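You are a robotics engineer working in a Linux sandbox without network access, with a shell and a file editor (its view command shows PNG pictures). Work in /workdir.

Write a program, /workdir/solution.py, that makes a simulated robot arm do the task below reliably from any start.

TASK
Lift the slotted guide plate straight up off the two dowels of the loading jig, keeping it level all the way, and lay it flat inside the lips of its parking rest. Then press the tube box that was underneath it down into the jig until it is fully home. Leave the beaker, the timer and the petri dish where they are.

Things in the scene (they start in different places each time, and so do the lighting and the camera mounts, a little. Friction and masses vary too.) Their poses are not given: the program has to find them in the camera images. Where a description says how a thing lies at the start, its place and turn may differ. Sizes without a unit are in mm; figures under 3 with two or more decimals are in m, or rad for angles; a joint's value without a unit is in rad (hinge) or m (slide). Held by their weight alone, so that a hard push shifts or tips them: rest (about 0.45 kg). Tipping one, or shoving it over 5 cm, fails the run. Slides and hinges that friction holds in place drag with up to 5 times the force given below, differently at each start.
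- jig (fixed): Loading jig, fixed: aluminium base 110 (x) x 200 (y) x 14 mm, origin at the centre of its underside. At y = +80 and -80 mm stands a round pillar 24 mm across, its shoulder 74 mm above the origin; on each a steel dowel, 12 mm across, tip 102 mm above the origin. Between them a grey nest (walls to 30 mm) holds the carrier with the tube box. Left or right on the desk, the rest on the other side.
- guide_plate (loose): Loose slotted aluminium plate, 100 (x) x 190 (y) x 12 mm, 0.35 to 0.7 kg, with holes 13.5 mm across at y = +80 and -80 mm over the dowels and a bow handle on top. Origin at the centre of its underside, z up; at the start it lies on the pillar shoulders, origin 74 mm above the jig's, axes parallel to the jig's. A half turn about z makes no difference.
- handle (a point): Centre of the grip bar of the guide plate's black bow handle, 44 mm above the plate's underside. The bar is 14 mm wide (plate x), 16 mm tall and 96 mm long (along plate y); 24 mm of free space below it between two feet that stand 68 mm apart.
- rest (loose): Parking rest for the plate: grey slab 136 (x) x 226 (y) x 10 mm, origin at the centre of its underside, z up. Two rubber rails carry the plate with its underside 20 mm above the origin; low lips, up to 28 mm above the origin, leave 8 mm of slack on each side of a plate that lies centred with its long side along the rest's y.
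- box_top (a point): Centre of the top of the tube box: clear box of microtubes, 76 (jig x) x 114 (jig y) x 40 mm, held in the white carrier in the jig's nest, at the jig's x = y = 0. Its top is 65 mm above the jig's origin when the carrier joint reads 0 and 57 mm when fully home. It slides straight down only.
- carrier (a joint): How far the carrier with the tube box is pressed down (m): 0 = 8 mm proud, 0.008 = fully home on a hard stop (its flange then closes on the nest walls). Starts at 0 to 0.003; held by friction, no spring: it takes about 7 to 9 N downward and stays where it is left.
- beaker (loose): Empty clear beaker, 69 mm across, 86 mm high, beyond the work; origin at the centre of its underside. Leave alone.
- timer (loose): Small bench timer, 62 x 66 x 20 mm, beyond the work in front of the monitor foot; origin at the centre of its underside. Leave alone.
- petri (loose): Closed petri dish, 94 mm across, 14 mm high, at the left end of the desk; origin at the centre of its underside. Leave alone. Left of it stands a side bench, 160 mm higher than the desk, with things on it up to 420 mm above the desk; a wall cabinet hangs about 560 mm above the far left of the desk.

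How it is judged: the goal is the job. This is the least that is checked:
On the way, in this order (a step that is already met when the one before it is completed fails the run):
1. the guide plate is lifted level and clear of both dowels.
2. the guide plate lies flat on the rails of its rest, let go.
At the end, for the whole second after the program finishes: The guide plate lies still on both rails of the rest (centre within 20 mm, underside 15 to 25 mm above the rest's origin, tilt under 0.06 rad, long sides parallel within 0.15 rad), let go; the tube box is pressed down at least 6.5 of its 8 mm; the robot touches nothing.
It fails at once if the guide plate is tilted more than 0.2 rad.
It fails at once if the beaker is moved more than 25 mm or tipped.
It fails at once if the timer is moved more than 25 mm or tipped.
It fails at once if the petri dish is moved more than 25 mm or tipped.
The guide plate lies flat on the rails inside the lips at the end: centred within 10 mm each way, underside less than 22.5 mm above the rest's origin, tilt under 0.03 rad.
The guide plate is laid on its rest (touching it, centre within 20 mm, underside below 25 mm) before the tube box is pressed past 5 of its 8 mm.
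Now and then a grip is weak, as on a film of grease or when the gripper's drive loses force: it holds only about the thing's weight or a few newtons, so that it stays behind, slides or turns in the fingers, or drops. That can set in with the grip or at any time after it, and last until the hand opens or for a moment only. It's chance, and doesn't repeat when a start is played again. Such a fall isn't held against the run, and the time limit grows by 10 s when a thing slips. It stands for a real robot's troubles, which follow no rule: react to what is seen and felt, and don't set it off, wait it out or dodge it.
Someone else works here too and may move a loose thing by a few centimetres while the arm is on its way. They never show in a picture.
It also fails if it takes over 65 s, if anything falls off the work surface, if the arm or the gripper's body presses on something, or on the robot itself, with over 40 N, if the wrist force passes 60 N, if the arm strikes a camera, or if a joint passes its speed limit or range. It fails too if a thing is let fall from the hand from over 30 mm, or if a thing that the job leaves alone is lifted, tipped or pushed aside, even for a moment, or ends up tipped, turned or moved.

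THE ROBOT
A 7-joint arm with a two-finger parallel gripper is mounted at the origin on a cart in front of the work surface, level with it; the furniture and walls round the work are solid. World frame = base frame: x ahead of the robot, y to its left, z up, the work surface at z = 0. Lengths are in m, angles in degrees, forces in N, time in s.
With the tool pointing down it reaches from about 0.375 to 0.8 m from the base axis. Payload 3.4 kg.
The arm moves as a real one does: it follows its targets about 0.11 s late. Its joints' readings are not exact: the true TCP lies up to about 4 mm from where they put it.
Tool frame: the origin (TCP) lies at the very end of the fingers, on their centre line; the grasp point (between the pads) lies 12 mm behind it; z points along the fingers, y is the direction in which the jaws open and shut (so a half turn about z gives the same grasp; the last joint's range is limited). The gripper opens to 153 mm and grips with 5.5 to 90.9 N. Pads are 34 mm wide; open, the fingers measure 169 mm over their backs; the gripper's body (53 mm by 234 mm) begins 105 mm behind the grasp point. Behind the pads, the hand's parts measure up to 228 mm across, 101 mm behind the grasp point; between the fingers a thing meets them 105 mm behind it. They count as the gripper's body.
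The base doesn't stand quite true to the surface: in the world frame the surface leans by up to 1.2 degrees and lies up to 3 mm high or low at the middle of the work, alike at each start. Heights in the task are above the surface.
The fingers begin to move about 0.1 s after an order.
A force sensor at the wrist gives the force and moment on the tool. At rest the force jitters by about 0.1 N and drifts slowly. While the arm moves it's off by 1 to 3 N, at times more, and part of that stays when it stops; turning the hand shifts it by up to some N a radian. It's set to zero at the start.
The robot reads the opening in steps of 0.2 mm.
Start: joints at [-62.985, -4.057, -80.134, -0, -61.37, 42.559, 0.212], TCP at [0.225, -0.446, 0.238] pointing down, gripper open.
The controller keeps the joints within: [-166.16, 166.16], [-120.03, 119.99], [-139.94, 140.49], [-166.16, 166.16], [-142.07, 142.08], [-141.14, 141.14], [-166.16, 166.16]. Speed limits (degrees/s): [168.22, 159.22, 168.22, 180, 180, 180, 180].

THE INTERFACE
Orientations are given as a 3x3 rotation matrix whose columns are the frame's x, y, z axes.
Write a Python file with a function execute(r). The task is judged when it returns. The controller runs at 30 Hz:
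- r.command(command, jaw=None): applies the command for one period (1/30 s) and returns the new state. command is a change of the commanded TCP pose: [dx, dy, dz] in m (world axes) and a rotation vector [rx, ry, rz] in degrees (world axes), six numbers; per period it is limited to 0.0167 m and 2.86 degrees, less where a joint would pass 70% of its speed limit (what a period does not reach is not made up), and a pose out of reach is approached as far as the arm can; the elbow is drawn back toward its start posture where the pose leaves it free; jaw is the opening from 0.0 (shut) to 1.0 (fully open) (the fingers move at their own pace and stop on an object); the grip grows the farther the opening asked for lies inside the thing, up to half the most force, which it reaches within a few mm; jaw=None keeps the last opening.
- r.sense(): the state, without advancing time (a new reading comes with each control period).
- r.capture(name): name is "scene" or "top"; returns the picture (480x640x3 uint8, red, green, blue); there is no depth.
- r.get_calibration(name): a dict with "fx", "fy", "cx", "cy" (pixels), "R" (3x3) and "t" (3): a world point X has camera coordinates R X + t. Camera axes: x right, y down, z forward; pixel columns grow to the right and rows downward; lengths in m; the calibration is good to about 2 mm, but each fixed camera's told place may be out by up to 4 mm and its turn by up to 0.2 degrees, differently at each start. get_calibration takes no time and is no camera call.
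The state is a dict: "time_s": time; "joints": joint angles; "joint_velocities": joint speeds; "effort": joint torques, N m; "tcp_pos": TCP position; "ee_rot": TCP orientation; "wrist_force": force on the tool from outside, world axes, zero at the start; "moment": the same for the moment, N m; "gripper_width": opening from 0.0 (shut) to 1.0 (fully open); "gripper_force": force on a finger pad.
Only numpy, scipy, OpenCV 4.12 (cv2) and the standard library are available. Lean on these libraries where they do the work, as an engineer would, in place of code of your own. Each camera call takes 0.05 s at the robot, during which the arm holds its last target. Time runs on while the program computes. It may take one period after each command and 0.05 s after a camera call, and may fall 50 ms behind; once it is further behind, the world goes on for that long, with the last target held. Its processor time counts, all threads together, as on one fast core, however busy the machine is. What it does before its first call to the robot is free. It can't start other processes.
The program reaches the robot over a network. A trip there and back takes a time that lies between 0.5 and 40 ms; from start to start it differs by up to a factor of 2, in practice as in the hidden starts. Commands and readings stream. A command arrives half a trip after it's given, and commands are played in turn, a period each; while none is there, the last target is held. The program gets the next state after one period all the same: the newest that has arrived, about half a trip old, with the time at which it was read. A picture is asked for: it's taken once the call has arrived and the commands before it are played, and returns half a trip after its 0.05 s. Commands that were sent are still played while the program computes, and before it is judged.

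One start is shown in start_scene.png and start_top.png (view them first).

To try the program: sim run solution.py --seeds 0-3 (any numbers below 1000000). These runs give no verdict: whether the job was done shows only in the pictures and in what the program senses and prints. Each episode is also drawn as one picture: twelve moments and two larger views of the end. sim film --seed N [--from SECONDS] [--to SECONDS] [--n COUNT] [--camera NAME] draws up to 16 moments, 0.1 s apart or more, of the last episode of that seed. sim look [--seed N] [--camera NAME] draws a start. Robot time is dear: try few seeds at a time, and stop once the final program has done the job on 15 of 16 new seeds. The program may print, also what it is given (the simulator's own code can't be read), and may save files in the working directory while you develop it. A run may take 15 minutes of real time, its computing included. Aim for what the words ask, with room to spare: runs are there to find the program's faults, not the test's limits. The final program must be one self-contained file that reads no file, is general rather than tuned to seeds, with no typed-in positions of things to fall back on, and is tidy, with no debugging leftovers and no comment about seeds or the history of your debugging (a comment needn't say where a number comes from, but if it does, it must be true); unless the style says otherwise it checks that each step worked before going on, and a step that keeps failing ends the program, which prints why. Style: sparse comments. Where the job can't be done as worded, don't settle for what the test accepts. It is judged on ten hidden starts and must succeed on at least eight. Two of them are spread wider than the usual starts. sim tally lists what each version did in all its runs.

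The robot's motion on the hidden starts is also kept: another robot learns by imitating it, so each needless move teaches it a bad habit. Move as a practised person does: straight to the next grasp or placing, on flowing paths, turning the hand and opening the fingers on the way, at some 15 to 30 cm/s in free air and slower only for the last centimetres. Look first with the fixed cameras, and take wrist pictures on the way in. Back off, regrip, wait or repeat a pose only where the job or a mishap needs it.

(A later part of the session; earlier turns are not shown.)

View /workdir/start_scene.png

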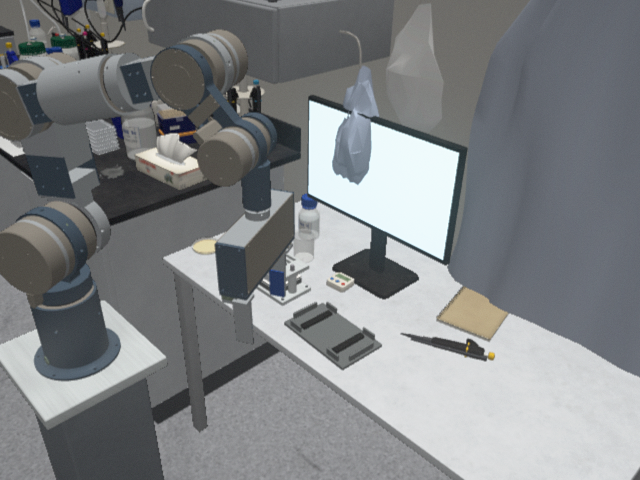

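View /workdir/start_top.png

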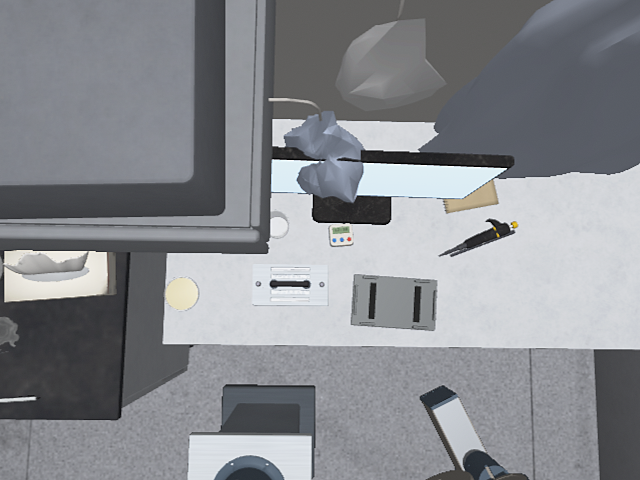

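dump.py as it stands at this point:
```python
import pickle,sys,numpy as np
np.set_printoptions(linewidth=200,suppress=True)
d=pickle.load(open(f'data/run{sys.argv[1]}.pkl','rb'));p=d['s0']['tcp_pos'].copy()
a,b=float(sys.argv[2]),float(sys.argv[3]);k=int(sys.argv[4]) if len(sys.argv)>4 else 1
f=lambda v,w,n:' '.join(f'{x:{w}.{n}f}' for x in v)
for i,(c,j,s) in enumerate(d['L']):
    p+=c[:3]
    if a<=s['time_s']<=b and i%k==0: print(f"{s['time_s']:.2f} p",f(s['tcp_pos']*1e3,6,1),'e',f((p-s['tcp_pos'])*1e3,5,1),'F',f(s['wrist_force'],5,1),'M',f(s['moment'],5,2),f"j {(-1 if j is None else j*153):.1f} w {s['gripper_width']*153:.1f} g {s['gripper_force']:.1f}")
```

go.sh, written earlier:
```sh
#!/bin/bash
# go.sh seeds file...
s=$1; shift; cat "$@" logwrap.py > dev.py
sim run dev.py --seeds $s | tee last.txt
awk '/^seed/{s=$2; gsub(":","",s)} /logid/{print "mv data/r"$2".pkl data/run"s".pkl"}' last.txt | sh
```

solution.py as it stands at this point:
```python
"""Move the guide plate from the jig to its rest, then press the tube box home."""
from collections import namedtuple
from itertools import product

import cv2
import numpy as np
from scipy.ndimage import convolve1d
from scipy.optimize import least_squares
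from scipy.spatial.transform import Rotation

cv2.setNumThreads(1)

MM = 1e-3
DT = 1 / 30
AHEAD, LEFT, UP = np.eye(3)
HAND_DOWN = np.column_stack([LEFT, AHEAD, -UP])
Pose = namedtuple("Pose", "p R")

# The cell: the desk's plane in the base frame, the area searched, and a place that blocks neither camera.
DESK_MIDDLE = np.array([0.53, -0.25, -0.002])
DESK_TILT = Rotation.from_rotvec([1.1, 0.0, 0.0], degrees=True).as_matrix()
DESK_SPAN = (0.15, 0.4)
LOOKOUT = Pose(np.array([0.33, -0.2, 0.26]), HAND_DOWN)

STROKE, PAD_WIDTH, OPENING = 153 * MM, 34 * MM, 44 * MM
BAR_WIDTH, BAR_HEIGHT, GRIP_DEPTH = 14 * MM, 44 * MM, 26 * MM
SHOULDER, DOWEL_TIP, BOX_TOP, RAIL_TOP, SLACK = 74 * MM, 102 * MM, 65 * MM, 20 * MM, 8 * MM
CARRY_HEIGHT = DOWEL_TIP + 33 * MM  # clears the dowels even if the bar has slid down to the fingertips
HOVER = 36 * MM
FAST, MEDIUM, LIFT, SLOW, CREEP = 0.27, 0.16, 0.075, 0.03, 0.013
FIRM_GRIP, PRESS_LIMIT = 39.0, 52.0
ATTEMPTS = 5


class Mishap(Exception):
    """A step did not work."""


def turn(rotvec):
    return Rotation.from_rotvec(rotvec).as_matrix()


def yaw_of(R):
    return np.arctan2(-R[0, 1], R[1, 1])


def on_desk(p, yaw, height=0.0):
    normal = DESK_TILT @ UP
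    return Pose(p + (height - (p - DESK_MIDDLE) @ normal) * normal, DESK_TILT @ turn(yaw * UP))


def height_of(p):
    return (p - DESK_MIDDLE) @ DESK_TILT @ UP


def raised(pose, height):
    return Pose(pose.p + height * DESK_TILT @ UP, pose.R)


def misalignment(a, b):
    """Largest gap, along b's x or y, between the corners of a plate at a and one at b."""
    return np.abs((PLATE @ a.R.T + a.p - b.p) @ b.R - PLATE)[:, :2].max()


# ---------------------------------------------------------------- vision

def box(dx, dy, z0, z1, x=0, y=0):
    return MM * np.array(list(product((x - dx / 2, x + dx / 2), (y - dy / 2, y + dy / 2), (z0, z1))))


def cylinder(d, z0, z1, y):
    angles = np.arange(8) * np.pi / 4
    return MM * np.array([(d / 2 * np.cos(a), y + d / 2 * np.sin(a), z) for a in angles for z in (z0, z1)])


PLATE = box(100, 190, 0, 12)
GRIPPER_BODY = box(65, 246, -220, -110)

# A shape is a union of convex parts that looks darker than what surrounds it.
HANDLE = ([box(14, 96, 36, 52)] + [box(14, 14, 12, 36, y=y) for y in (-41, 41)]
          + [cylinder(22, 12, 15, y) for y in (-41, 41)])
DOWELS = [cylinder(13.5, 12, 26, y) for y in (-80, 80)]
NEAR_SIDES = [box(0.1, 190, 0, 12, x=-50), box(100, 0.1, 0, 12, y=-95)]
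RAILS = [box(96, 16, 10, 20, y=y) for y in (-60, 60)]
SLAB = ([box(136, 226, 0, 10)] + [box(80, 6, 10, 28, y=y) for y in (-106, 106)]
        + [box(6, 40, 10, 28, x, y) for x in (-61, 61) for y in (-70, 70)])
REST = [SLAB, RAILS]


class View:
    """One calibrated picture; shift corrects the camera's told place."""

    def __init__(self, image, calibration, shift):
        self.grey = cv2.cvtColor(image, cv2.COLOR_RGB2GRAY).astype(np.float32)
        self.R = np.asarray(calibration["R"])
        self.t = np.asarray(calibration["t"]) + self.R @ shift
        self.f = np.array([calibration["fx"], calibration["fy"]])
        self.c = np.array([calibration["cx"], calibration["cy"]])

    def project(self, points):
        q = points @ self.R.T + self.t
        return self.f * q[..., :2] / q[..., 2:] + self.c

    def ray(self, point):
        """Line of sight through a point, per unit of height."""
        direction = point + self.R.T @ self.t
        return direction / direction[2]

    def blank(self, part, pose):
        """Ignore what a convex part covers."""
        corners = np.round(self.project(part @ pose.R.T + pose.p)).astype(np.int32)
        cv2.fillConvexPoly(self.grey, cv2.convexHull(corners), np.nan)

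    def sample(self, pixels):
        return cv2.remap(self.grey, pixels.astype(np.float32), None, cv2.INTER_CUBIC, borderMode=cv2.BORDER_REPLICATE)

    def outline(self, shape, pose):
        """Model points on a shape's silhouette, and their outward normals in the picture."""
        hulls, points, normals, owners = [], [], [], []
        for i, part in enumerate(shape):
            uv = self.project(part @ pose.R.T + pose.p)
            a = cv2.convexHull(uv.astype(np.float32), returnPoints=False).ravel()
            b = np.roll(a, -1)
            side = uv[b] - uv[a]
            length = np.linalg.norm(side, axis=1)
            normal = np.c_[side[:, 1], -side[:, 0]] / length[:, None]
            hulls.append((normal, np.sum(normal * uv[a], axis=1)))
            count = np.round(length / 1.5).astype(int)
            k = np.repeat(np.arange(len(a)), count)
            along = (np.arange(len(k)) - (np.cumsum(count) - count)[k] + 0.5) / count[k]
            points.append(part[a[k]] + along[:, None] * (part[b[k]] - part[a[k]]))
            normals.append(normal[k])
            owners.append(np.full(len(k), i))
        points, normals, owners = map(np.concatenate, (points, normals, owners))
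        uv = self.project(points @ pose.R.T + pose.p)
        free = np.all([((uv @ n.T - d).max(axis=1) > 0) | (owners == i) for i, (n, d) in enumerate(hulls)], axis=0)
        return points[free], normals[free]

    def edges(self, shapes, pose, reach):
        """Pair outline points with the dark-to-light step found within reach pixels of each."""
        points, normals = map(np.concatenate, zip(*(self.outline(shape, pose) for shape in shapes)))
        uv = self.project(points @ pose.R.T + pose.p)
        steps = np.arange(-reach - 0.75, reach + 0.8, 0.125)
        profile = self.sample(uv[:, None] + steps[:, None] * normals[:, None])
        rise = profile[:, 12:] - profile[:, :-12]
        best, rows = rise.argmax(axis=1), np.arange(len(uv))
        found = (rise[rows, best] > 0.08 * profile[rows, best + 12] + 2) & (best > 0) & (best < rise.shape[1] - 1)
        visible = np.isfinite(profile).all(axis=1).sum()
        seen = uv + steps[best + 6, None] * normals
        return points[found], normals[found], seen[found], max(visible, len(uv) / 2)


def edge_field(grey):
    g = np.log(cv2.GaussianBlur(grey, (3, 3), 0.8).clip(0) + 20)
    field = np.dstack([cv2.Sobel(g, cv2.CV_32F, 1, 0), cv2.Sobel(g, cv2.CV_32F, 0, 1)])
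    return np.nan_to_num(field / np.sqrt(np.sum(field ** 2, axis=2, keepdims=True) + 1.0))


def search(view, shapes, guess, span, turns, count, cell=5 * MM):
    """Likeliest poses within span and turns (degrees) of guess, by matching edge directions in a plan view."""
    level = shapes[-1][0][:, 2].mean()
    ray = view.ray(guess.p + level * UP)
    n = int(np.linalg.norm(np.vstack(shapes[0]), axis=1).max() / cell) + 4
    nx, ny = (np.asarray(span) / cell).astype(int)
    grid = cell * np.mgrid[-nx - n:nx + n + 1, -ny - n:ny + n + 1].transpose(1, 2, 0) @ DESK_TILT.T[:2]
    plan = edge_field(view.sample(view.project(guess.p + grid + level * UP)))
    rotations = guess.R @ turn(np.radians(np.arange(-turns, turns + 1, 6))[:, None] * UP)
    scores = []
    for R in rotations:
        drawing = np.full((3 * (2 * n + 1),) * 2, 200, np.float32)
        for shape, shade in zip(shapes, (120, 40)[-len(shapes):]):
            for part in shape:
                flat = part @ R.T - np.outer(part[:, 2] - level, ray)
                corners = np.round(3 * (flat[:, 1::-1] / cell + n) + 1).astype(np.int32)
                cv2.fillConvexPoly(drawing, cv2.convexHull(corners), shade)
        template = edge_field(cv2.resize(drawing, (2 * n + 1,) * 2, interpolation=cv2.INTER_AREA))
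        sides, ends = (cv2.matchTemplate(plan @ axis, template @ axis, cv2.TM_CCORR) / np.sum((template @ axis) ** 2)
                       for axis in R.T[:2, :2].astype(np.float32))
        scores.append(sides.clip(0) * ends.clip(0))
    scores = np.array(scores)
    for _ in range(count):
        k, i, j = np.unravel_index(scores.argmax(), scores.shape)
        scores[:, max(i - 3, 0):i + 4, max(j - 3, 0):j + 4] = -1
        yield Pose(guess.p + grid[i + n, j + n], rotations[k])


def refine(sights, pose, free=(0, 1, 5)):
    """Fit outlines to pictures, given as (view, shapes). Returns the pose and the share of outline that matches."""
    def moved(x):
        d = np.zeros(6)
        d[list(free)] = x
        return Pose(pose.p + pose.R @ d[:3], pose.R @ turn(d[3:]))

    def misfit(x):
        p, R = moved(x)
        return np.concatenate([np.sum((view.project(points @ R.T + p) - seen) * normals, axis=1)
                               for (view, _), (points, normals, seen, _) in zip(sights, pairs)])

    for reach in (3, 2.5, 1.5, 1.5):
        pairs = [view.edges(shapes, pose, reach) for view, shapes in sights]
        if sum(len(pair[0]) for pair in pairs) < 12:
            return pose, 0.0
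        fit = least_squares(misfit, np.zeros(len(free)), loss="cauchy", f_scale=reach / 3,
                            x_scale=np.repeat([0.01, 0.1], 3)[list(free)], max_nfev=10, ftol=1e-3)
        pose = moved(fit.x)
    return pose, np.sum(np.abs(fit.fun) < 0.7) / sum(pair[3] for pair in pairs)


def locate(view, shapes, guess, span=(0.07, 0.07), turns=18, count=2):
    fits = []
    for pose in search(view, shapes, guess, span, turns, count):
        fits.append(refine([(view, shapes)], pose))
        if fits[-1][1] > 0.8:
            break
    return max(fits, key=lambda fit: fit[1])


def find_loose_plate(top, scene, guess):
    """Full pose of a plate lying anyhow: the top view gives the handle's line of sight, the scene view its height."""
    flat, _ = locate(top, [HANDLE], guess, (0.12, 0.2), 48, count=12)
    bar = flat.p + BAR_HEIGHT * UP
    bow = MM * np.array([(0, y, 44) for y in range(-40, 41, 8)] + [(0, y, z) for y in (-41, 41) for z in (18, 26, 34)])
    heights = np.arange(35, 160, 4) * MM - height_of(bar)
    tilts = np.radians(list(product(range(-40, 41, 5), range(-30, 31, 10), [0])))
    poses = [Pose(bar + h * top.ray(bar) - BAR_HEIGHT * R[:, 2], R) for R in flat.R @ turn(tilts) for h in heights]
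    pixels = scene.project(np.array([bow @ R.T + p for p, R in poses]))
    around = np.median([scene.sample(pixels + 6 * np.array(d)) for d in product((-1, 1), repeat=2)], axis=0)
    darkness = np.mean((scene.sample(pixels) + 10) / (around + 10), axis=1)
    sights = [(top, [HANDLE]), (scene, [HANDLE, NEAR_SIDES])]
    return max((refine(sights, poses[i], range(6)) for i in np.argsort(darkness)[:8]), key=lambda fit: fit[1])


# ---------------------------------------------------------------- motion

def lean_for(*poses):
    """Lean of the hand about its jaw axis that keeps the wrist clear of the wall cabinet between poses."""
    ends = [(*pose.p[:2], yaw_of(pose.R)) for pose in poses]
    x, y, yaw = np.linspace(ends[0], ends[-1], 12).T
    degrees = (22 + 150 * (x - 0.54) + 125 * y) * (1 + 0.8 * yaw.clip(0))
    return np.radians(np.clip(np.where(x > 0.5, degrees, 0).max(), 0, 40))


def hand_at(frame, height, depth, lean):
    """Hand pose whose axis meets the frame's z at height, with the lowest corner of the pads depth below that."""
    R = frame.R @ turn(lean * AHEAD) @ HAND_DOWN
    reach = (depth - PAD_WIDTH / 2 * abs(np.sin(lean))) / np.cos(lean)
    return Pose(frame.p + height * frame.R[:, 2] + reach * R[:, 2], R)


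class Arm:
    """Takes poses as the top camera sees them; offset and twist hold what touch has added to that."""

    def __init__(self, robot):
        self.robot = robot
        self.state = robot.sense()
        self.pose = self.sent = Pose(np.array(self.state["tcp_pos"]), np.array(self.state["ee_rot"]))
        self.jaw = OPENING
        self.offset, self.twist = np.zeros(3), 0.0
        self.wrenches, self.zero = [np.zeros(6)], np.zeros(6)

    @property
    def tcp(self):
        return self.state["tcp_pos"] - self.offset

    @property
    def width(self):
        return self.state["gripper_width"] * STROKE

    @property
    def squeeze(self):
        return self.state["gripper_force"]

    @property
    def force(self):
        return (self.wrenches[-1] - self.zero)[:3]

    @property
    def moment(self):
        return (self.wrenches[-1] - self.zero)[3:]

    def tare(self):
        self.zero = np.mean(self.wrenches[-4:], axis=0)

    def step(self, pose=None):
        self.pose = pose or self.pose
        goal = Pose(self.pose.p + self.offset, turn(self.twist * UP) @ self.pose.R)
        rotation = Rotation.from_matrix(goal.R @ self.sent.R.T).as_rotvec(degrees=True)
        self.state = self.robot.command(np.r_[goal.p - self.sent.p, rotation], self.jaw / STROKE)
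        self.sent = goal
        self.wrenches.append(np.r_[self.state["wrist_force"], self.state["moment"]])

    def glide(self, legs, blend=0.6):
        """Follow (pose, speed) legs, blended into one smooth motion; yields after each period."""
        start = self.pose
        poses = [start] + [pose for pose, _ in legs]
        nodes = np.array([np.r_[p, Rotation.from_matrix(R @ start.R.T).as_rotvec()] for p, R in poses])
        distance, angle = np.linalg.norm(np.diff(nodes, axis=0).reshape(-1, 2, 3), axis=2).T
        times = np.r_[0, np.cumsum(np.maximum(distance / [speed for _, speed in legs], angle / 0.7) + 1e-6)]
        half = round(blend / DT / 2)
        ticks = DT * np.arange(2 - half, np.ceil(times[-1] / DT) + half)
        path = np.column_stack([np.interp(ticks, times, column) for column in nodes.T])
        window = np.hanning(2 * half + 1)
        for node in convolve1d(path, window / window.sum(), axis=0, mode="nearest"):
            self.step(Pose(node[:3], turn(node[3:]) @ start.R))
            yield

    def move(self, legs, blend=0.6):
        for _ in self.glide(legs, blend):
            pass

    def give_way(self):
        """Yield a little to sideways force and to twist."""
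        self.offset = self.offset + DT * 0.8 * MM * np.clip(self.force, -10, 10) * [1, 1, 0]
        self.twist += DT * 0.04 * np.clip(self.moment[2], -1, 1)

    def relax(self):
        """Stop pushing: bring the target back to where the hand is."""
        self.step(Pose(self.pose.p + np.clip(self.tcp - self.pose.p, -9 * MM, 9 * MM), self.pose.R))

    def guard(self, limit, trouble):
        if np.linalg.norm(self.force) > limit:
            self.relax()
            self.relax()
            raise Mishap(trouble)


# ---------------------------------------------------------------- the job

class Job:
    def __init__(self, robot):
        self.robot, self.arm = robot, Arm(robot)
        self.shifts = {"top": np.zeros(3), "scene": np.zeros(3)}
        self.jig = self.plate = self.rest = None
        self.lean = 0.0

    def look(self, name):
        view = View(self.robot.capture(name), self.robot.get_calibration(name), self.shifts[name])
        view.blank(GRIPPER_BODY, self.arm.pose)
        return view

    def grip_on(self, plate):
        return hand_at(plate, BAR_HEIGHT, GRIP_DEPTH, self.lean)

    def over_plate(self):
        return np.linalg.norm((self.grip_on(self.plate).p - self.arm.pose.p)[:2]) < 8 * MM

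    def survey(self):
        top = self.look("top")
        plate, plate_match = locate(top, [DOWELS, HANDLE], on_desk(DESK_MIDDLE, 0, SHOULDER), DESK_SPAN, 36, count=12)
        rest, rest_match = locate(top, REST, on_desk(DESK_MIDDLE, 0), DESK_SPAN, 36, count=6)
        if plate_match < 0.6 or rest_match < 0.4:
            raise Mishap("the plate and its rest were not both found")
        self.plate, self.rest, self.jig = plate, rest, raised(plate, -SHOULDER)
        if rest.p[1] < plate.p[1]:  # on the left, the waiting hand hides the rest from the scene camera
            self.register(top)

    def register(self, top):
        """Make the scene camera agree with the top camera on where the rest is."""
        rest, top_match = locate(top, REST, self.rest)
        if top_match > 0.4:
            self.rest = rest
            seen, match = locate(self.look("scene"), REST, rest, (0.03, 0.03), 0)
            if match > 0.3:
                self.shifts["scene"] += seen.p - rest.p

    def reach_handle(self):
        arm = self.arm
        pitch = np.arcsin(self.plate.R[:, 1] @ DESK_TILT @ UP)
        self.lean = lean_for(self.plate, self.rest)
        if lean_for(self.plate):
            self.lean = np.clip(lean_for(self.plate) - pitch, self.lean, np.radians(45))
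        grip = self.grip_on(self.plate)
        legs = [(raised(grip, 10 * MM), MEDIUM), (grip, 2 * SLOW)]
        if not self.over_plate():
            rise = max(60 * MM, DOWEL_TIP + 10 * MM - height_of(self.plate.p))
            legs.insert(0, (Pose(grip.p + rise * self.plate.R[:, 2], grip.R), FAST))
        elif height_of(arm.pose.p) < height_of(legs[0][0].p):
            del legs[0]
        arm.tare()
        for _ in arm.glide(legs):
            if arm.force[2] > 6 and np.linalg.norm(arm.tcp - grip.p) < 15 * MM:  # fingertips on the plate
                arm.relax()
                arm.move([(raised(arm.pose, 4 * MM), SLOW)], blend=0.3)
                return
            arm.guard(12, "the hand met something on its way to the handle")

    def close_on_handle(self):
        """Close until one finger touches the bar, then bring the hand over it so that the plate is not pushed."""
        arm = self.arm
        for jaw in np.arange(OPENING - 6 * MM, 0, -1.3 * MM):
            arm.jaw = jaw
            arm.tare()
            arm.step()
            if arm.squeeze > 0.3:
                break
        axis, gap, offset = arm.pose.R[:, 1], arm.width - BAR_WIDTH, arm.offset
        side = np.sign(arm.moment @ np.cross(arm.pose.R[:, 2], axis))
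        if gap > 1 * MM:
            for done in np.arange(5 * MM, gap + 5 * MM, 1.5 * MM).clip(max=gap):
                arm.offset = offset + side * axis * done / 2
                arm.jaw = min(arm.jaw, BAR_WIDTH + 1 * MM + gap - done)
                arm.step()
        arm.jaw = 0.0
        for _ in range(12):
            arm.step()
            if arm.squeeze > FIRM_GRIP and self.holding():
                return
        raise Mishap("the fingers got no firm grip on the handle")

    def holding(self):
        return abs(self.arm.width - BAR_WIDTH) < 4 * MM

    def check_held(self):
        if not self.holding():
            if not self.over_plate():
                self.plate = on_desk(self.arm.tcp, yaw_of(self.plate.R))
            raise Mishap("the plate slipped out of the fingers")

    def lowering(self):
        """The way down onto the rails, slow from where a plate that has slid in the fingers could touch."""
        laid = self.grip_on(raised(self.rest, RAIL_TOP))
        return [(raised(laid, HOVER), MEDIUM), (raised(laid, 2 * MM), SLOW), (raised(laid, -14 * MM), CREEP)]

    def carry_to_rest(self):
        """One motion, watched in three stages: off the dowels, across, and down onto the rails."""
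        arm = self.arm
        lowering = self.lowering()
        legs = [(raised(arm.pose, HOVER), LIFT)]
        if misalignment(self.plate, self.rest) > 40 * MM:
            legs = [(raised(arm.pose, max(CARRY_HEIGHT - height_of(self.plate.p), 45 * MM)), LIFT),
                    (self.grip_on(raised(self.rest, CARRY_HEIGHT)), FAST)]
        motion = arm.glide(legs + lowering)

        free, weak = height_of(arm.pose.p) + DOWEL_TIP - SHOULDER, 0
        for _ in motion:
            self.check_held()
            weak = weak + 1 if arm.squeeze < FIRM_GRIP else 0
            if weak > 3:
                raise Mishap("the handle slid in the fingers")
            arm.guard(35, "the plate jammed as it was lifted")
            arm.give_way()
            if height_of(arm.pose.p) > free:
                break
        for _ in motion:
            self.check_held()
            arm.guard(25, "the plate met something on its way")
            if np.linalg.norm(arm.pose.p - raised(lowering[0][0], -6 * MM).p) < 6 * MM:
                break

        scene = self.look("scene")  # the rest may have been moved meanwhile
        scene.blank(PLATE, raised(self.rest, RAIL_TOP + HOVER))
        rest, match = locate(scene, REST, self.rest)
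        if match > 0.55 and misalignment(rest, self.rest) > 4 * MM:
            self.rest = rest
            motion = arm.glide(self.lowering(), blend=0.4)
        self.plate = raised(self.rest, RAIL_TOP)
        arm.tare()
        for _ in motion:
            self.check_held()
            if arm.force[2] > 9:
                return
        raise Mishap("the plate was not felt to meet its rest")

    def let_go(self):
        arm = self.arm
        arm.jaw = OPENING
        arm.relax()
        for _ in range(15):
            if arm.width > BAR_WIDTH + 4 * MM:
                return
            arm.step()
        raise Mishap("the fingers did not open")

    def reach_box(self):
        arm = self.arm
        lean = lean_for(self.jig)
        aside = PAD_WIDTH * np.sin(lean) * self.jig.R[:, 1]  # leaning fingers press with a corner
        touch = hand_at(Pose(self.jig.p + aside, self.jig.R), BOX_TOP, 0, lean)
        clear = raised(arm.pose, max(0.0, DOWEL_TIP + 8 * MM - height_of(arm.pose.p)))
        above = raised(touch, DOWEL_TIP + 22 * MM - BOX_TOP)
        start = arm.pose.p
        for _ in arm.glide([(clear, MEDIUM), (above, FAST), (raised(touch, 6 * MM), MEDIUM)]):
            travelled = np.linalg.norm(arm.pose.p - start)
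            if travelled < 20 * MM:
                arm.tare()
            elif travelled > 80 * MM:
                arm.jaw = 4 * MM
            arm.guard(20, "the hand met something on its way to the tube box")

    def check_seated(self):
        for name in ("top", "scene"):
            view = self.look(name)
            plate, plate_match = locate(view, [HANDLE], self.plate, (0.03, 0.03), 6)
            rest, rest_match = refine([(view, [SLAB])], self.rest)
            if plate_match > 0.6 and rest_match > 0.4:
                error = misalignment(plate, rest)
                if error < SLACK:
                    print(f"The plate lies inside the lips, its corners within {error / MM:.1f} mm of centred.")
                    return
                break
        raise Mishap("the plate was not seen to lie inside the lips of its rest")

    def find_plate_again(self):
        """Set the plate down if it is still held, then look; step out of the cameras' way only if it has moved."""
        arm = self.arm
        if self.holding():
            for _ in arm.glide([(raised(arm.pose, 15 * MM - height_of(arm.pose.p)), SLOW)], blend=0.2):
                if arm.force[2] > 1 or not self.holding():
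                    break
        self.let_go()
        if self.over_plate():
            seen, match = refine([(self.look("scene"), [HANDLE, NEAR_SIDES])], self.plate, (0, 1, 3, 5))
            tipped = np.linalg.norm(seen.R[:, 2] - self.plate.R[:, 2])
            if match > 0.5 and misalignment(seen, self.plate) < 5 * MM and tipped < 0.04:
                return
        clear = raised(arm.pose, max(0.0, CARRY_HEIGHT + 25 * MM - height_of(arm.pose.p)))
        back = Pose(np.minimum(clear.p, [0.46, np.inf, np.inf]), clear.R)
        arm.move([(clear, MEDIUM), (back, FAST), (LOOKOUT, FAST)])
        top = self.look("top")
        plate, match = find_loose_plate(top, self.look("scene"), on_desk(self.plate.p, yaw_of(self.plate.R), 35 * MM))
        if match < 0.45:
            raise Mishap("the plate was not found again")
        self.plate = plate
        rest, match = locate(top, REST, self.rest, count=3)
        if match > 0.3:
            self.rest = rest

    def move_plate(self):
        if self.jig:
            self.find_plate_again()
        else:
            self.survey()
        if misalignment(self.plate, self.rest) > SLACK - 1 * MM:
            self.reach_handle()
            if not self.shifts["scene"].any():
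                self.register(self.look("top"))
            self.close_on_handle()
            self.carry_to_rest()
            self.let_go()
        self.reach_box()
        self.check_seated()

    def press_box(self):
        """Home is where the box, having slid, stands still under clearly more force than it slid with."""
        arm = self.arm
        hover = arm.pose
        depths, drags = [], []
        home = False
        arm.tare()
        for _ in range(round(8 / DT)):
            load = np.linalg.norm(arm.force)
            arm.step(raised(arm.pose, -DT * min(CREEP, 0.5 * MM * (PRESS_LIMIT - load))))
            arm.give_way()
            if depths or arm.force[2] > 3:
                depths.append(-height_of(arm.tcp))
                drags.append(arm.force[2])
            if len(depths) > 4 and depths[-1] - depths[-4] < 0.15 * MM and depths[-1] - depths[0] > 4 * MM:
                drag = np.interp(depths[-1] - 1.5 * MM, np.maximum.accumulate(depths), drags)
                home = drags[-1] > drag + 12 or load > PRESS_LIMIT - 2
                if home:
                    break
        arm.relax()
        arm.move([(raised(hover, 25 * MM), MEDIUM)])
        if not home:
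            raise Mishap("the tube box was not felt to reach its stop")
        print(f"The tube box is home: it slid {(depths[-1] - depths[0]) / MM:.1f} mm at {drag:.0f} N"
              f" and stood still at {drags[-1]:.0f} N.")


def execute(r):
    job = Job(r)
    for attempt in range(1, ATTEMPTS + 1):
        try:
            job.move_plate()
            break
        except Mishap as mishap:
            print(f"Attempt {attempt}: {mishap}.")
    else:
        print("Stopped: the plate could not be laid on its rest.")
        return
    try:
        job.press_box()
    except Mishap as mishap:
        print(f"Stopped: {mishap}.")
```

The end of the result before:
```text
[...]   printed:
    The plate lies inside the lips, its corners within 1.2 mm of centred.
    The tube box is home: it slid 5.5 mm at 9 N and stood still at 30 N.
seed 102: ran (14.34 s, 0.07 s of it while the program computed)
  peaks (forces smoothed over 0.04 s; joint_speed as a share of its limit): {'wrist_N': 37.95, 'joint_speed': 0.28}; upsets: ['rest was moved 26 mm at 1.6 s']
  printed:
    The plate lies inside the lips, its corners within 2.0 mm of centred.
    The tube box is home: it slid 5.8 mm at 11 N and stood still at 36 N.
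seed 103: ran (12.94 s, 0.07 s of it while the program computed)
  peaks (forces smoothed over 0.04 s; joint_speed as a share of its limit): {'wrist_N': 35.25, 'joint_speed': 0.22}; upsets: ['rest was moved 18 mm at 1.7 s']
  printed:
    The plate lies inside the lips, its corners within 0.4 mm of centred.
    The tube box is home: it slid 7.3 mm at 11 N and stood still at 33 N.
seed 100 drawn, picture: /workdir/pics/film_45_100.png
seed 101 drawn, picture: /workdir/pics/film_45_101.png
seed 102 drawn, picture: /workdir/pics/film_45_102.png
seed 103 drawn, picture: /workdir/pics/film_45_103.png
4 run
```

```bash
cd /workdir; ./go.sh 100 solution.py trace.py; python3 dump.py 100 3.2 5 2;python3 dump.py 100 7.5 8.6 2
```

```text
seed 100: ran (14.23 s, 0.07 s of it while the program computed)
  peaks (forces smoothed over 0.04 s; joint_speed as a share of its limit): {'wrist_N': 37.87, 'joint_speed': 0.31}
  printed:
       fit top plate (489.6,-144.6,h74.0,r[ -0.    0.  -11.6]) 0.96
       fit top rest (480.9,-489.4,h0.0,r[-0.   0.  10.3]) 0.96
       fit top rest (480.9,-489.4,h0.0,r[-0.   0.  10.3]) 0.96
       fit scn rest (489.2,-481.6,h-0.0,r[-0.   0.  10.5]) 0.7
       fit scn rest (502.6,-479.0,h-0.0,r[-0.   0.  10.3]) 0.45
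    reach_handle t=2.7 Fmax=2 off=[0. 0. 0.] tw=0.00 lean 0
    close_on_handle t=3.5 Fmax=6 off=[-1.   0.2  0. ] tw=0.00 
       fit scn rest (481.5,-488.8,h0.0,r[-0.   0.  10.4]) 0.85
    carry_to_rest t=7.8 Fmax=11 off=[-0.4 -0.1  0. ] tw=-0.09 DZ 0.481 -0.489 0.6
    reach_box t=10.6 Fmax=2 off=[-0.4 -0.1  0. ] tw=-0.09 
       fit top plate (475.9,-489.2,h20.0,r[-0.   0.  10.5]) 0.98
       fit top rest (480.9,-489.4,h0.0,r[-0.   0.  10.3]) 0.94
    The plate lies inside the lips, its corners within 5.2 mm of centred.
    The tube box is home: it slid 5.6 mm at 11 N and stood still at 36 N.
    press_box t=12.9 Fmax=40 off=[-1.8  0.4  0. ] tw=-0.05 
    logid 851928
seed 100 drawn, picture: /workdir/pics/film_46_100.png
1 run
3.21 p  489.7 -145.2   92.3 e  -0.1   0.2  -0.3 F  -0.6   0.2   0.2 M -0.02  0.01 -0.00 j 19.8 w 25.3 g 0.0
3.27 p  489.7 -145.2   92.3 e  -0.1   0.2  -0.2 F  -0.6   0.1   0.2 M -0.02  0.01 -0.01 j 17.2 w 22.6 g 0.0
3.34 p  489.7 -145.1   92.3 e  -0.1   0.2  -0.2 F  -0.5   0.2   0.3 M -0.02  0.01 -0.00 j 14.6 w 20.0 g 0.0
3.41 p  489.7 -145.1   92.3 e  -0.1   0.2  -0.2 F  -0.6   0.1   0.2 M -0.02  0.01  0.00 j 12.0 w 17.5 g 0.0
3.48 p  489.7 -145.1   92.2 e  -1.1   0.3  -0.2 F  -1.8   0.4   1.6 M  0.03  0.37 -0.02 j 10.7 w 14.8 g 0.9
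3.54 p  489.5 -145.1   92.2 e  -0.9   0.3  -0.1 F  -1.1  -0.4   6.0 M -0.14  0.16 -0.04 j 0.0 w 13.4 g 45.5
3.61 p  489.4 -145.0   92.2 e  -0.8   0.3  -0.1 F  -0.6  -1.0   3.7 M -0.28 -0.04 -0.04 j 0.0 w 13.4 g 45.4
3.67 p  489.4 -145.0   92.2 e  -0.8   0.2   0.3 F   0.2  -1.6   2.6 M -0.40 -0.22 -0.04 j 0.0 w 13.4 g 45.4
3.74 p  489.3 -145.0   92.2 e  -0.7   0.0   1.2 F   0.8  -0.3  -1.3 M -0.13 -0.33 -0.04 j 0.0 w 13.4 g 45.4
3.81 p  489.0 -144.9   92.2 e  -0.2  -0.1   3.2 F   0.8  -0.1  -3.6 M -0.11 -0.30 -0.03 j 0.0 w 13.4 g 45.4
3.88 p  488.0 -144.5   92.7 e   0.8  -0.6   5.7 F   1.6  -0.2  -7.5 M -0.30 -0.61 -0.12 j 0.0 w 13.4 g 45.5
3.94 p  488.0 -144.5   94.8 e   0.9  -0.7   7.6 F   2.1  -0.5  -7.6 M -0.35 -0.65 -0.11 j 0.0 w 13.4 g 45.5
4.01 p  488.1 -144.6   98.6 e   0.9  -0.8   8.5 F   1.6  -0.6  -7.3 M -0.35 -0.49 -0.11 j 0.0 w 13.4 g 45.5
4.08 p  488.2 -144.7  103.6 e   0.9  -0.7   8.5 F   0.6   0.3  -6.7 M -0.20 -0.21 -0.09 j 0.0 w 13.4 g 45.5
4.14 p  488.5 -144.9  109.1 e   0.6  -0.6   7.9 F  -0.3   0.6  -5.6 M -0.07  0.00 -0.01 j 0.0 w 13.4 g 45.5
4.21 p  488.9 -145.2  114.6 e   0.2  -0.4   7.4 F  -0.2   0.5  -5.7 M -0.07  0.02  0.00 j 0.0 w 13.4 g 45.5
4.28 p  489.3 -145.5  119.9 e  -0.1  -0.2   7.1 F  -0.4   0.1  -5.8 M -0.09 -0.01 -0.01 j 0.0 w 13.4 g 45.5
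4.34 p  489.3 -145.6  124.8 e  -0.1  -0.2   7.2 F  -0.0   0.3  -5.5 M -0.07  0.01 -0.00 j 0.0 w 13.4 g 45.5
4.41 p  489.2 -145.7  129.7 e  -0.0  -0.3   7.3 F  -0.4   0.1  -6.1 M -0.07  0.02  0.00 j 0.0 w 13.4 g 45.5
4.47 p  489.1 -145.9  134.5 e   0.1  -1.2   7.2 F   0.0   0.6  -6.2 M -0.06  0.02 -0.01 j 0.0 w 13.4 g 45.5
4.54 p  489.1 -146.4  139.3 e  -0.0  -3.7   6.5 F  -0.3   0.5  -6.2 M  0.01  0.02 -0.01 j 0.0 w 13.4 g 45.5
4.61 p  489.2 -148.2  143.9 e  -0.3  -8.3   5.1 F  -0.2   1.4  -6.7 M  0.09  0.01 -0.00 j 0.0 w 13.4 g 45.5
4.67 p  489.4 -152.5  148.1 e  -0.7 -14.2   2.8 F   0.2   1.9  -5.7 M  0.16 -0.03 -0.01 j 0.0 w 13.4 g 45.5
4.74 p  489.1 -160.0  151.2 e  -0.7 -20.5   0.7 F  -0.0   2.1  -5.5 M  0.21  0.03 -0.01 j 0.0 w 13.4 g 45.5
4.81 p  488.7 -171.5  152.9 e  -0.8 -25.4  -1.0 F  -0.2   2.2  -5.0 M  0.17  0.02  0.01 j 0.0 w 13.4 g 45.5
4.88 p  488.4 -186.2  153.5 e  -1.0 -28.3  -1.8 F   0.6   1.8  -5.1 M  0.08 -0.00 -0.01 j 0.0 w 13.4 g 45.5
4.94 p  487.9 -203.2  153.3 e  -0.9 -29.4  -1.9 F  -0.8   1.5  -5.5 M  0.00 -0.00  0.00 j 0.0 w 13.4 g 45.5
7.53 p  480.5 -490.5   38.5 e  -0.0   0.1  -3.0 F  -0.2   0.1  -5.9 M -0.08 -0.03 -0.00 j 0.0 w 13.4 g 45.5
7.60 p  480.4 -490.4   36.6 e   0.0   0.1  -2.6 F  -0.1   0.1  -5.9 M -0.08 -0.02  0.00 j 0.0 w 13.4 g 45.5
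7.67 p  480.4 -490.4   34.9 e   0.1   0.1  -2.2 F  -0.4  -0.0  -6.1 M -0.07 -0.01  0.00 j 0.0 w 13.4 g 45.5
7.73 p  480.4 -490.3   33.4 e   0.1   0.1  -1.8 F  -0.1   0.0  -6.3 M -0.07 -0.02  0.01 j 0.0 w 13.4 g 45.5
7.80 p  480.3 -490.3   32.3 e   0.2   0.1  -1.6 F  -1.8  -0.3  -2.8 M -0.15  0.31  0.00 j 0.0 w 13.4 g 45.4
7.87 p  480.1 -490.4   31.9 e   0.0   0.0   0.0 F  -2.9   3.4  10.6 M  0.78  0.45  0.00 j 44.0 w 13.4 g 45.5
7.93 p  480.1 -490.4   31.9 e   0.0   0.0   0.0 F  -2.7   2.9   4.8 M  0.60  0.41 -0.01 j 44.0 w 13.4 g 45.5
8.00 p  480.5 -490.8   32.0 e  -0.4   0.5  -0.1 F  -0.1  -0.1   0.2 M -0.04 -0.02 -0.00 j 44.0 w 19.6 g 0.0
8.07 p  480.6 -491.0   32.0 e  -0.5   0.6   0.1 F  -0.3  -0.0   0.0 M -0.03  0.01  0.00 j 44.0 w 32.1 g 0.0
8.13 p  480.6 -490.9   32.0 e  -0.5   0.5   0.8 F  -0.2  -0.0   0.1 M -0.03 -0.01 -0.00 j 44.0 w 41.0 g 0.0
8.20 p  480.3 -490.7   32.1 e  -0.2   0.3   2.8 F  -0.2  -0.0  -0.2 M -0.02  0.01 -0.00 j 44.0 w 43.3 g 0.0
8.27 p  480.1 -490.6   33.0 e  -0.0   0.1   6.0 F   0.1   0.0  -0.4 M -0.03 -0.01 -0.00 j 44.0 w 43.8 g 0.0
8.33 p  479.6 -490.3   35.7 e   0.4  -0.4   9.9 F  -0.2  -0.4  -0.6 M -0.02  0.00 -0.01 j 44.0 w 43.9 g 0.0
8.40 p  479.3 -490.1   40.7 e   0.8  -0.7  13.4 F  -0.0   0.0  -0.9 M -0.02  0.01 -0.01 j 44.0 w 43.9 g 0.0
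8.47 p  479.4 -490.3   48.3 e   0.7  -0.7  15.7 F   0.0  -0.2  -0.6 M -0.02  0.01 -0.00 j 44.0 w 44.1 g 0.0
8.53 p  479.8 -490.8   58.2 e   0.3   0.0  16.2 F   0.2  -0.1  -0.1 M -0.03  0.00  0.01 j 44.0 w 44.1 g 0.0
8.60 p  480.3 -491.4   69.3 e  -0.2   2.3  14.8 F  -0.1   0.1  -0.4 M -0.03 -0.01 -0.00 j 44.0 w 44.1 g 0.0
```

```bash
cd /workdir; cat > tv5.py <<'E'
from solution import *
import pickle
for i in(0,3,4,5,6,7,8,9,11,12,14,100):
    d=pickle.load(open(f'data/run{i}.pkl','rb'));V=lambda k:View(d['I'][k][2],d['c'][d['I'][k][0]],np.zeros(3))
    Q,_=locate(V(0),REST,on_desk(DESK_MIDDLE,0),DESK_SPAN,36,6)
    Q,_=locate(V(-1),[SLAB],Q);P,_=locate(V(-1),[HANDLE],raised(Q,.02),(.03,.03),6)
    st=min(d['L'],key=lambda l:abs(l[2]['time_s']-d['I'][-2][1]))[2];H=Pose(st['tcp_pos'],st['ee_rot'])
    v=V(-2);v.blank(GRIPPER_BODY,H);v.blank(PLATE,raised(Q,.056));R,m=locate(v,REST,Q)
    v=V(-2);v.blank(GRIPPER_BODY,H);S,m2=refine([(v,[HANDLE,NEAR_SIDES])],raised(R,.058))
    u=np.cross(UP,v.ray(R.p));u/=np.linalg.norm(u);e=P.p-Q.p;c=(S.p-raised(R,.058).p)@u
    print(i,round(m,2),round(m2,2),'landed',(e[:2]*1e3).round(1),'along u',round(e@u*1e3,1),'predicted',round(c*1e3,1),'left',((e-c*u)[:2]*1e3).round(1))
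E
python3 tv5.py
```

```text
0 0.85 0.58 landed [-1.7 -0.2] along u -1.0 predicted -1.1 left [-0.9 -1. ]
3 0.88 0.14 landed [ 2.5 -2.6] along u 3.6 predicted 3.6 left [-0.3 -0.4]
4 0.82 0.32 landed [ 0.8 -0.3] along u 0.7 predicted -5.3 left [ 4.3 -4.2]
5 0.87 0.81 landed [ 1.2 -1.1] along u 1.7 predicted 1.4 left [ 0.1 -0.3]
6 0.81 0.74 landed [-0.1 -0.6] along u 0.4 predicted -0.3 left [ 0.2 -0.8]
7 0.8 0.8 landed [-0.4  0. ] along u -0.3 predicted -1.3 left [ 0.4 -1. ]
8 0.76 0.78 landed [-0.2 -0.2] along u 0.0 predicted 3.1 left [-2.1  2.3]
9 0.84 0.72 landed [-0.8  0.4] along u -0.9 predicted -2.0 left [ 0.8 -0.8]
11 0.77 0.68 landed [-1.6  0.8] along u -1.6 predicted -3.6 left [ 0.8 -2. ]
12 0.85 0.75 landed [ 1.6 -2.1] along u 2.5 predicted 0.7 left [ 1.1 -1.7]
14 0.77 0.62 landed [-0.2 -0.9] along u 0.4 predicted 1.8 left [-1.6  0.3]
100 0.75 0.73 landed [-5.1  0.2] along u -3.4 predicted -5.4 left [-1.6 -3.9]
```

```bash
cd /workdir; cat > e8.py <<'E'
exec(open('ed.py').read())
rep('''            seen, match = locate(self.look("scene"), REST, rest, (0.03, 0.03), 0)
            if match > 0.3:
                self.shifts["scene"] += seen.p - rest.p
''','''            seen, match = locate(self.look("scene"), REST, rest, (0.05, 0.05), 0)
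            if match > 0.55:
                self.shifts["scene"] += seen.p - rest.p
                self.registered = True

    def update_rest(self):
        if not self.registered:
            self.register(self.look("top"))
            return
        rest, match = locate(self.look("scene"), REST, self.rest, count=1)
        if match > 0.55 and misalignment(rest, self.rest) > 4 * MM:
            self.rest = rest
''')
rep('''            if not self.shifts["scene"].any():
                self.register(self.look("top"))
''','''            self.update_rest()
''')
rep("        self.jig = self.plate","        self.registered = False\n        self.jig = self.plate")
rep("def lowering(self):","def lowering(self, goal):")
rep("laid = self.grip_on(raised(self.rest, RAIL_TOP))","laid = self.grip_on(raised(goal, RAIL_TOP))")
rep("lowering = self.lowering()","lowering = self.lowering(self.rest)")
between('        scene = self.look("scene")  # the rest',"        self.plate = raised(self.rest, RAIL_TOP)",'''        goal = self.corrected_goal()
        if goal:
            motion = arm.glide(self.lowering(goal), blend=0.4)
''')
rep('''    def carry_to_rest(self)''','''    def corrected_goal(self):
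        """Where to aim if the rest has been moved or the held plate is seen to be off; otherwise None."""
        scene = self.look("scene")
        held = Pose(self.rest.p + self.arm.tcp - self.grip_on(self.rest).p, self.rest.R)
        plate, plate_match = refine([(scene, [HANDLE, NEAR_SIDES])], held)
        across = np.cross(UP, scene.ray(held.p))  # along the line of sight, a shift looks like a change of height
        drift = across * ((plate.p - held.p) @ across) / (across @ across) if plate_match > 0.5 else 0.0
        scene.blank(PLATE, held)
        rest, match = locate(scene, REST, self.rest)
        goal = Pose(rest.p - drift, rest.R)
        if match < 0.55 or misalignment(goal, self.rest) < (4 if self.registered else 15) * MM:
            return None
        self.rest = rest
        return goal

    def carry_to_rest(self)''')
rep('''        top = self.look("top")
        plate, match = find_loose''','''        top = self.look("top")
        self.register(top)
        plate, match = find_loose''')
rep('''        rest, match = locate(top, REST, self.rest, count=3)
        if match > 0.3:
            self.rest = rest
''','')
rep("rest, top_match = locate(top, REST, self.rest)","rest, top_match = locate(top, REST, self.rest, count=3)")
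open('solution.py','w').write(s)
E
python3 e8.py; awk 'length>120' solution.py; F='fit.* 0\.[0-4][0-9]?$|drawn|logid|close_on|press_box'; ./go.sh 100,102,10 solution.py trace.py | grep -v -E "$F"; echo "FRAC,HMIN,HMAX=.8,0,1" > par.py; ./go.sh 15 solution.py par.py inject.py trace.py | grep -v -E "$F"
```

```text
seed 100: ran (14.32 s, 0.08 s of it while the program computed)
  peaks (forces smoothed over 0.04 s; joint_speed as a share of its limit): {'wrist_N': 37.82, 'joint_speed': 0.31}
  printed:
       fit top plate (489.6,-144.6,h74.0,r[ -0.    0.  -11.6]) 0.96
       fit top rest (480.9,-489.4,h0.0,r[-0.   0.  10.3]) 0.96
       fit top rest (480.9,-489.4,h0.0,r[-0.   0.  10.3]) 0.96
       fit scn rest (489.2,-481.6,h0.0,r[-0.   0.  10.4]) 0.7
    reach_handle t=2.7 Fmax=2 off=[0. 0. 0.] tw=0.00 lean 0
       fit scn rest (481.0,-489.4,h0.0,r[-0.   0.  10.5]) 0.7
       fit scn plate (473.3,-489.3,h63.6,r[-0.   0.  10.3]) 0.73
       fit scn rest (481.6,-488.8,h0.0,r[-0.   0.  10.5]) 0.85
    carry_to_rest t=7.9 Fmax=11 off=[-0.4 -0.1  0. ] tw=-0.09 DZ 0.481 -0.489 0.5
    reach_box t=10.7 Fmax=3 off=[-0.4 -0.1  0. ] tw=-0.09 
       fit top plate (475.9,-489.1,h20.0,r[-0.   0.  10.4]) 0.98
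       fit top rest (480.9,-489.4,h-0.0,r[-0.   0.  10.3]) 0.94
    The plate lies inside the lips, its corners within 5.0 mm of centred.
    The tube box is home: it slid 5.6 mm at 11 N and stood still at 36 N.
seed 102: ran (13.97 s, 0.07 s of it while the program computed)
  peaks (forces smoothed over 0.04 s; joint_speed as a share of its limit): {'wrist_N': 37.89, 'joint_speed': 0.28}; upsets: ['rest was moved 26 mm at 1.6 s']
  printed:
       fit top plate (493.1,-49.3,h74.0,r[-0.  -0.  -5.1]) 0.96
       fit top rest (528.9,-295.9,h0.0,r[-0.  -0.   1.6]) 1.0
       fit top rest (528.9,-295.9,h0.0,r[-0.   0.   1.6]) 1.0
       fit scn rest (525.5,-295.4,h0.0,r[-0.  -0.   1.7]) 0.68
    reach_handle t=3.0 Fmax=1 off=[0. 0. 0.] tw=0.00 lean 2
       fit scn rest (504.5,-287.6,h-0.0,r[-0.  -0.   1.7]) 0.67
       fit scn plate (500.6,-289.1,h60.9,r[-0.  -0.   1.7]) 0.69
       fit scn rest (505.4,-287.0,h-0.0,r[-0.  -0.   1.6]) 0.85
    carry_to_rest t=8.0 Fmax=16 off=[-4.2  0.4  0. ] tw=-0.01 DZ 0.504 -0.288 -0.1
    reach_box t=10.3 Fmax=2 off=[-4.2  0.4  0. ] tw=-0.01 
       fit top plate (503.7,-287.1,h20.0,r[-0.   0.   1.8]) 1.0
       fit top rest (504.6,-288.2,h-0.0,r[-0.  -0.   1.7]) 0.93
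    The plate lies inside the lips, its corners within 1.6 mm of centred.
    The tube box is home: it slid 5.8 mm at 11 N and stood still at 36 N.
seed 10: ran (14.57 s, 0.07 s of it while the program computed)
  peaks (forces smoothed over 0.04 s; joint_speed as a share of its limit): {'wrist_N': 38.1, 'joint_speed': 0.28}
  printed:
       fit top plate (483.7,-32.5,h74.0,r[-0.   0.  -8.9]) 0.97
       fit top rest (582.2,-352.1,h0.0,r[-0.  -0.   8.6]) 0.95
       fit top rest (582.2,-352.1,h0.0,r[-0.  -0.   8.6]) 0.95
       fit scn rest (590.1,-346.9,h0.0,r[-0.  -0.   8.6]) 0.91
    reach_handle t=3.0 Fmax=2 off=[0. 0. 0.] tw=0.00 lean 5
       fit scn rest (582.2,-352.1,h0.0,r[-0.  -0.   8.6]) 0.91
       fit scn plate (576.7,-352.2,h63.2,r[-0.  -0.   8.2]) 0.58
       fit scn rest (583.0,-351.6,h0.0,r[-0.  -0.   8.5]) 0.92
    carry_to_rest t=8.2 Fmax=9 off=[-0.6  0.   0. ] tw=-0.12 DZ 0.582 -0.352 0.5
    reach_box t=10.9 Fmax=2 off=[-0.6  0.   0. ] tw=-0.12 
       fit top plate (580.2,-351.0,h20.0,r[-0.  -0.   8.7]) 0.98
       fit top rest (582.2,-351.9,h0.0,r[-0.   0.   8.5]) 0.94
    The plate lies inside the lips, its corners within 1.9 mm of centred.
    The tube box is home: it slid 6.6 mm at 11 N and stood still at 36 N.
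3 run
seed 15: ran (21.57 s, 0.28 s of it while the program computed)
  peaks (forces smoothed over 0.04 s; joint_speed as a share of its limit): {'wrist_N': 34.5, 'joint_speed': 0.31}
  printed:
       fit top plate (552.1,-134.4,h74.0,r[  0.   -0.  -11.5]) 0.99
       fit top rest (470.8,-496.8,h0.0,r[-0.   0.  -3.8]) 0.85
       fit top rest (470.8,-496.8,h0.0,r[-0.  -0.  -3.8]) 0.86
       fit scn rest (469.6,-499.5,h0.0,r[-0.  -0.  -3.9]) 0.65
    reach_handle t=2.9 Fmax=2 off=[0. 0. 0.] tw=0.00 lean 7
       fit scn rest (470.8,-496.8,h0.0,r[-0.  -0.  -3.9]) 0.64
    DROP at 0.81 6.1
    carry_to_rest t=6.4 Fmax=8 off=[-0.  -0.1  0. ] tw=-0.12 DZ 0.471 -0.497 103.9
    Attempt 1: the plate slipped out of the fingers.
       fit scn plate (483.5,-478.9,h0.3,r[ 0.8 -0.3 -5.4]) 0.83
       fit top rest (470.4,-497.1,h0.0,r[-0.   0.  -3.7]) 0.5
       fit scn rest (470.6,-496.8,h0.0,r[-0.  0. -4.]) 0.5
       fit top plate (467.8,-488.4,h35.0,r[-0. -0. -6.]) 0.98
       loose (467.9,-492.1,h17.9,r[-0.2 -0.2 -6.2]) 0.85
    find_plate_again t=8.7 Fmax=4 off=[-0.  -0.1  0. ] tw=-0.12 
    reach_handle t=11.6 Fmax=2 off=[-0.  -0.1  0. ] tw=-0.12 lean 0
       fit scn plate (468.0,-493.4,h43.2,r[-0.   0.  -6.1]) 0.68
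       fit scn rest (470.9,-496.6,h0.0,r[-0.   0.  -3.9]) 0.71
    carry_to_rest t=15.0 Fmax=12 off=[ 0.  -0.2  0. ] tw=-0.17 DZ 0.470 -0.497 -2.0
    reach_box t=17.9 Fmax=3 off=[ 0.  -0.2  0. ] tw=-0.17 
       fit top plate (470.2,-497.0,h20.0,r[-0.   0.  -3.4]) 0.97
       fit top rest (470.4,-497.1,h0.0,r[-0.   0.  -3.8]) 0.78
    The plate lies inside the lips, its corners within 0.9 mm of centred.
    The tube box is home: it slid 6.0 mm at 11 N and stood still at 31 N.
1 run
```

```bash
cd /workdir; cat > e9.py <<'E'
exec(open('ed.py').read())
rep("self.plate = on_desk(self.arm.tcp, yaw_of(self.plate.R))","self.plate = self.held_pose()")
rep("held = Pose(self.rest.p + self.arm.tcp - self.grip_on(self.rest).p, self.rest.R)","held = self.held_pose()")
rep('''    def over_plate(self)''','''    def held_pose(self):
        return Pose(self.rest.p + self.arm.tcp - self.grip_on(self.rest).p, self.rest.R)

    def over_plate(self)''')
rep("            if match > 0.55:","            if match > 0.5:")
open('solution.py','w').write(s)
E
python3 e9.py; sim run solution.py --seeds 200-207 | grep -v "printed:"
```

```text
seed 200: ran (16.34 s, 0.07 s of it while the program computed)
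  peaks (forces smoothed over 0.04 s; joint_speed as a share of its limit): {'wrist_N': 29.18, 'joint_speed': 0.37}
    The plate lies inside the lips, its corners within 1.8 mm of centred.
    The tube box is home: it slid 6.8 mm at 11 N and stood still at 28 N.
seed 201: ran (14.46 s, 0.05 s of it while the program computed)
  peaks (forces smoothed over 0.04 s; joint_speed as a share of its limit): {'wrist_N': 33.61, 'joint_speed': 0.25}
    The plate lies inside the lips, its corners within 1.2 mm of centred.
    The tube box is home: it slid 7.2 mm at 11 N and stood still at 31 N.
seed 202: ran (15.39 s, 0.06 s of it while the program computed)
  peaks (forces smoothed over 0.04 s; joint_speed as a share of its limit): {'wrist_N': 36.9, 'joint_speed': 0.26}
    The plate lies inside the lips, its corners within 1.9 mm of centred.
    The tube box is home: it slid 8.0 mm at 11 N and stood still at 36 N.
seed 203: ran (15.05 s, 0.05 s of it while the program computed)
  peaks (forces smoothed over 0.04 s; joint_speed as a share of its limit): {'wrist_N': 29.81, 'joint_speed': 0.22}; upsets: ['rest was moved 23 mm at 6.2 s']
    The plate lies inside the lips, its corners within 3.0 mm of centred.
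    The tube box is home: it slid 7.6 mm at 11 N and stood still at 28 N.
seed 204: ran (16.19 s, 0.07 s of it while the program computed)
  peaks (forces smoothed over 0.04 s; joint_speed as a share of its limit): {'wrist_N': 36.22, 'joint_speed': 0.29}
    The plate lies inside the lips, its corners within 3.4 mm of centred.
    The tube box is home: it slid 6.8 mm at 11 N and stood still at 35 N.
seed 205: ran (16.77 s, 0.08 s of it while the program computed)
  peaks (forces smoothed over 0.04 s; joint_speed as a share of its limit): {'wrist_N': 32.58, 'joint_speed': 0.34}; upsets: ['rest was moved 21 mm at 6.8 s']
    The plate lies inside the lips, its corners within 1.9 mm of centred.
    The tube box is home: it slid 6.4 mm at 11 N and stood still at 31 N.
seed 206: ran (15.74 s, 0.05 s of it while the program computed)
  peaks (forces smoothed over 0.04 s; joint_speed as a share of its limit): {'wrist_N': 31.94, 'joint_speed': 0.29}; upsets: ['rest was moved 22 mm at 6.4 s']
    The plate lies inside the lips, its corners within 1.0 mm of centred.
    The tube box is home: it slid 7.1 mm at 11 N and stood still at 30 N.
seed 207: ran (15.14 s, 0.1 s of it while the program computed)
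  peaks (forces smoothed over 0.04 s; joint_speed as a share of its limit): {'wrist_N': 34.49, 'joint_speed': 0.2}; upsets: ['rest was moved 16 mm at 1.2 s']
    The plate lies inside the lips, its corners within 3.1 mm of centred.
    The tube box is home: it slid 7.0 mm at 11 N and stood still at 32 N.
seed 200 drawn, picture: /workdir/pics/film_58_200.png
seed 201 drawn, picture: /workdir/pics/film_58_201.png
seed 202 drawn, picture: /workdir/pics/film_58_202.png
seed 203 drawn, picture: /workdir/pics/film_58_203.png
seed 204 drawn, picture: /workdir/pics/film_58_204.png
seed 205 drawn, picture: /workdir/pics/film_58_205.png
seed 206 drawn, picture: /workdir/pics/film_58_206.png
seed 207 drawn, picture: /workdir/pics/film_58_207.png
8 run
```

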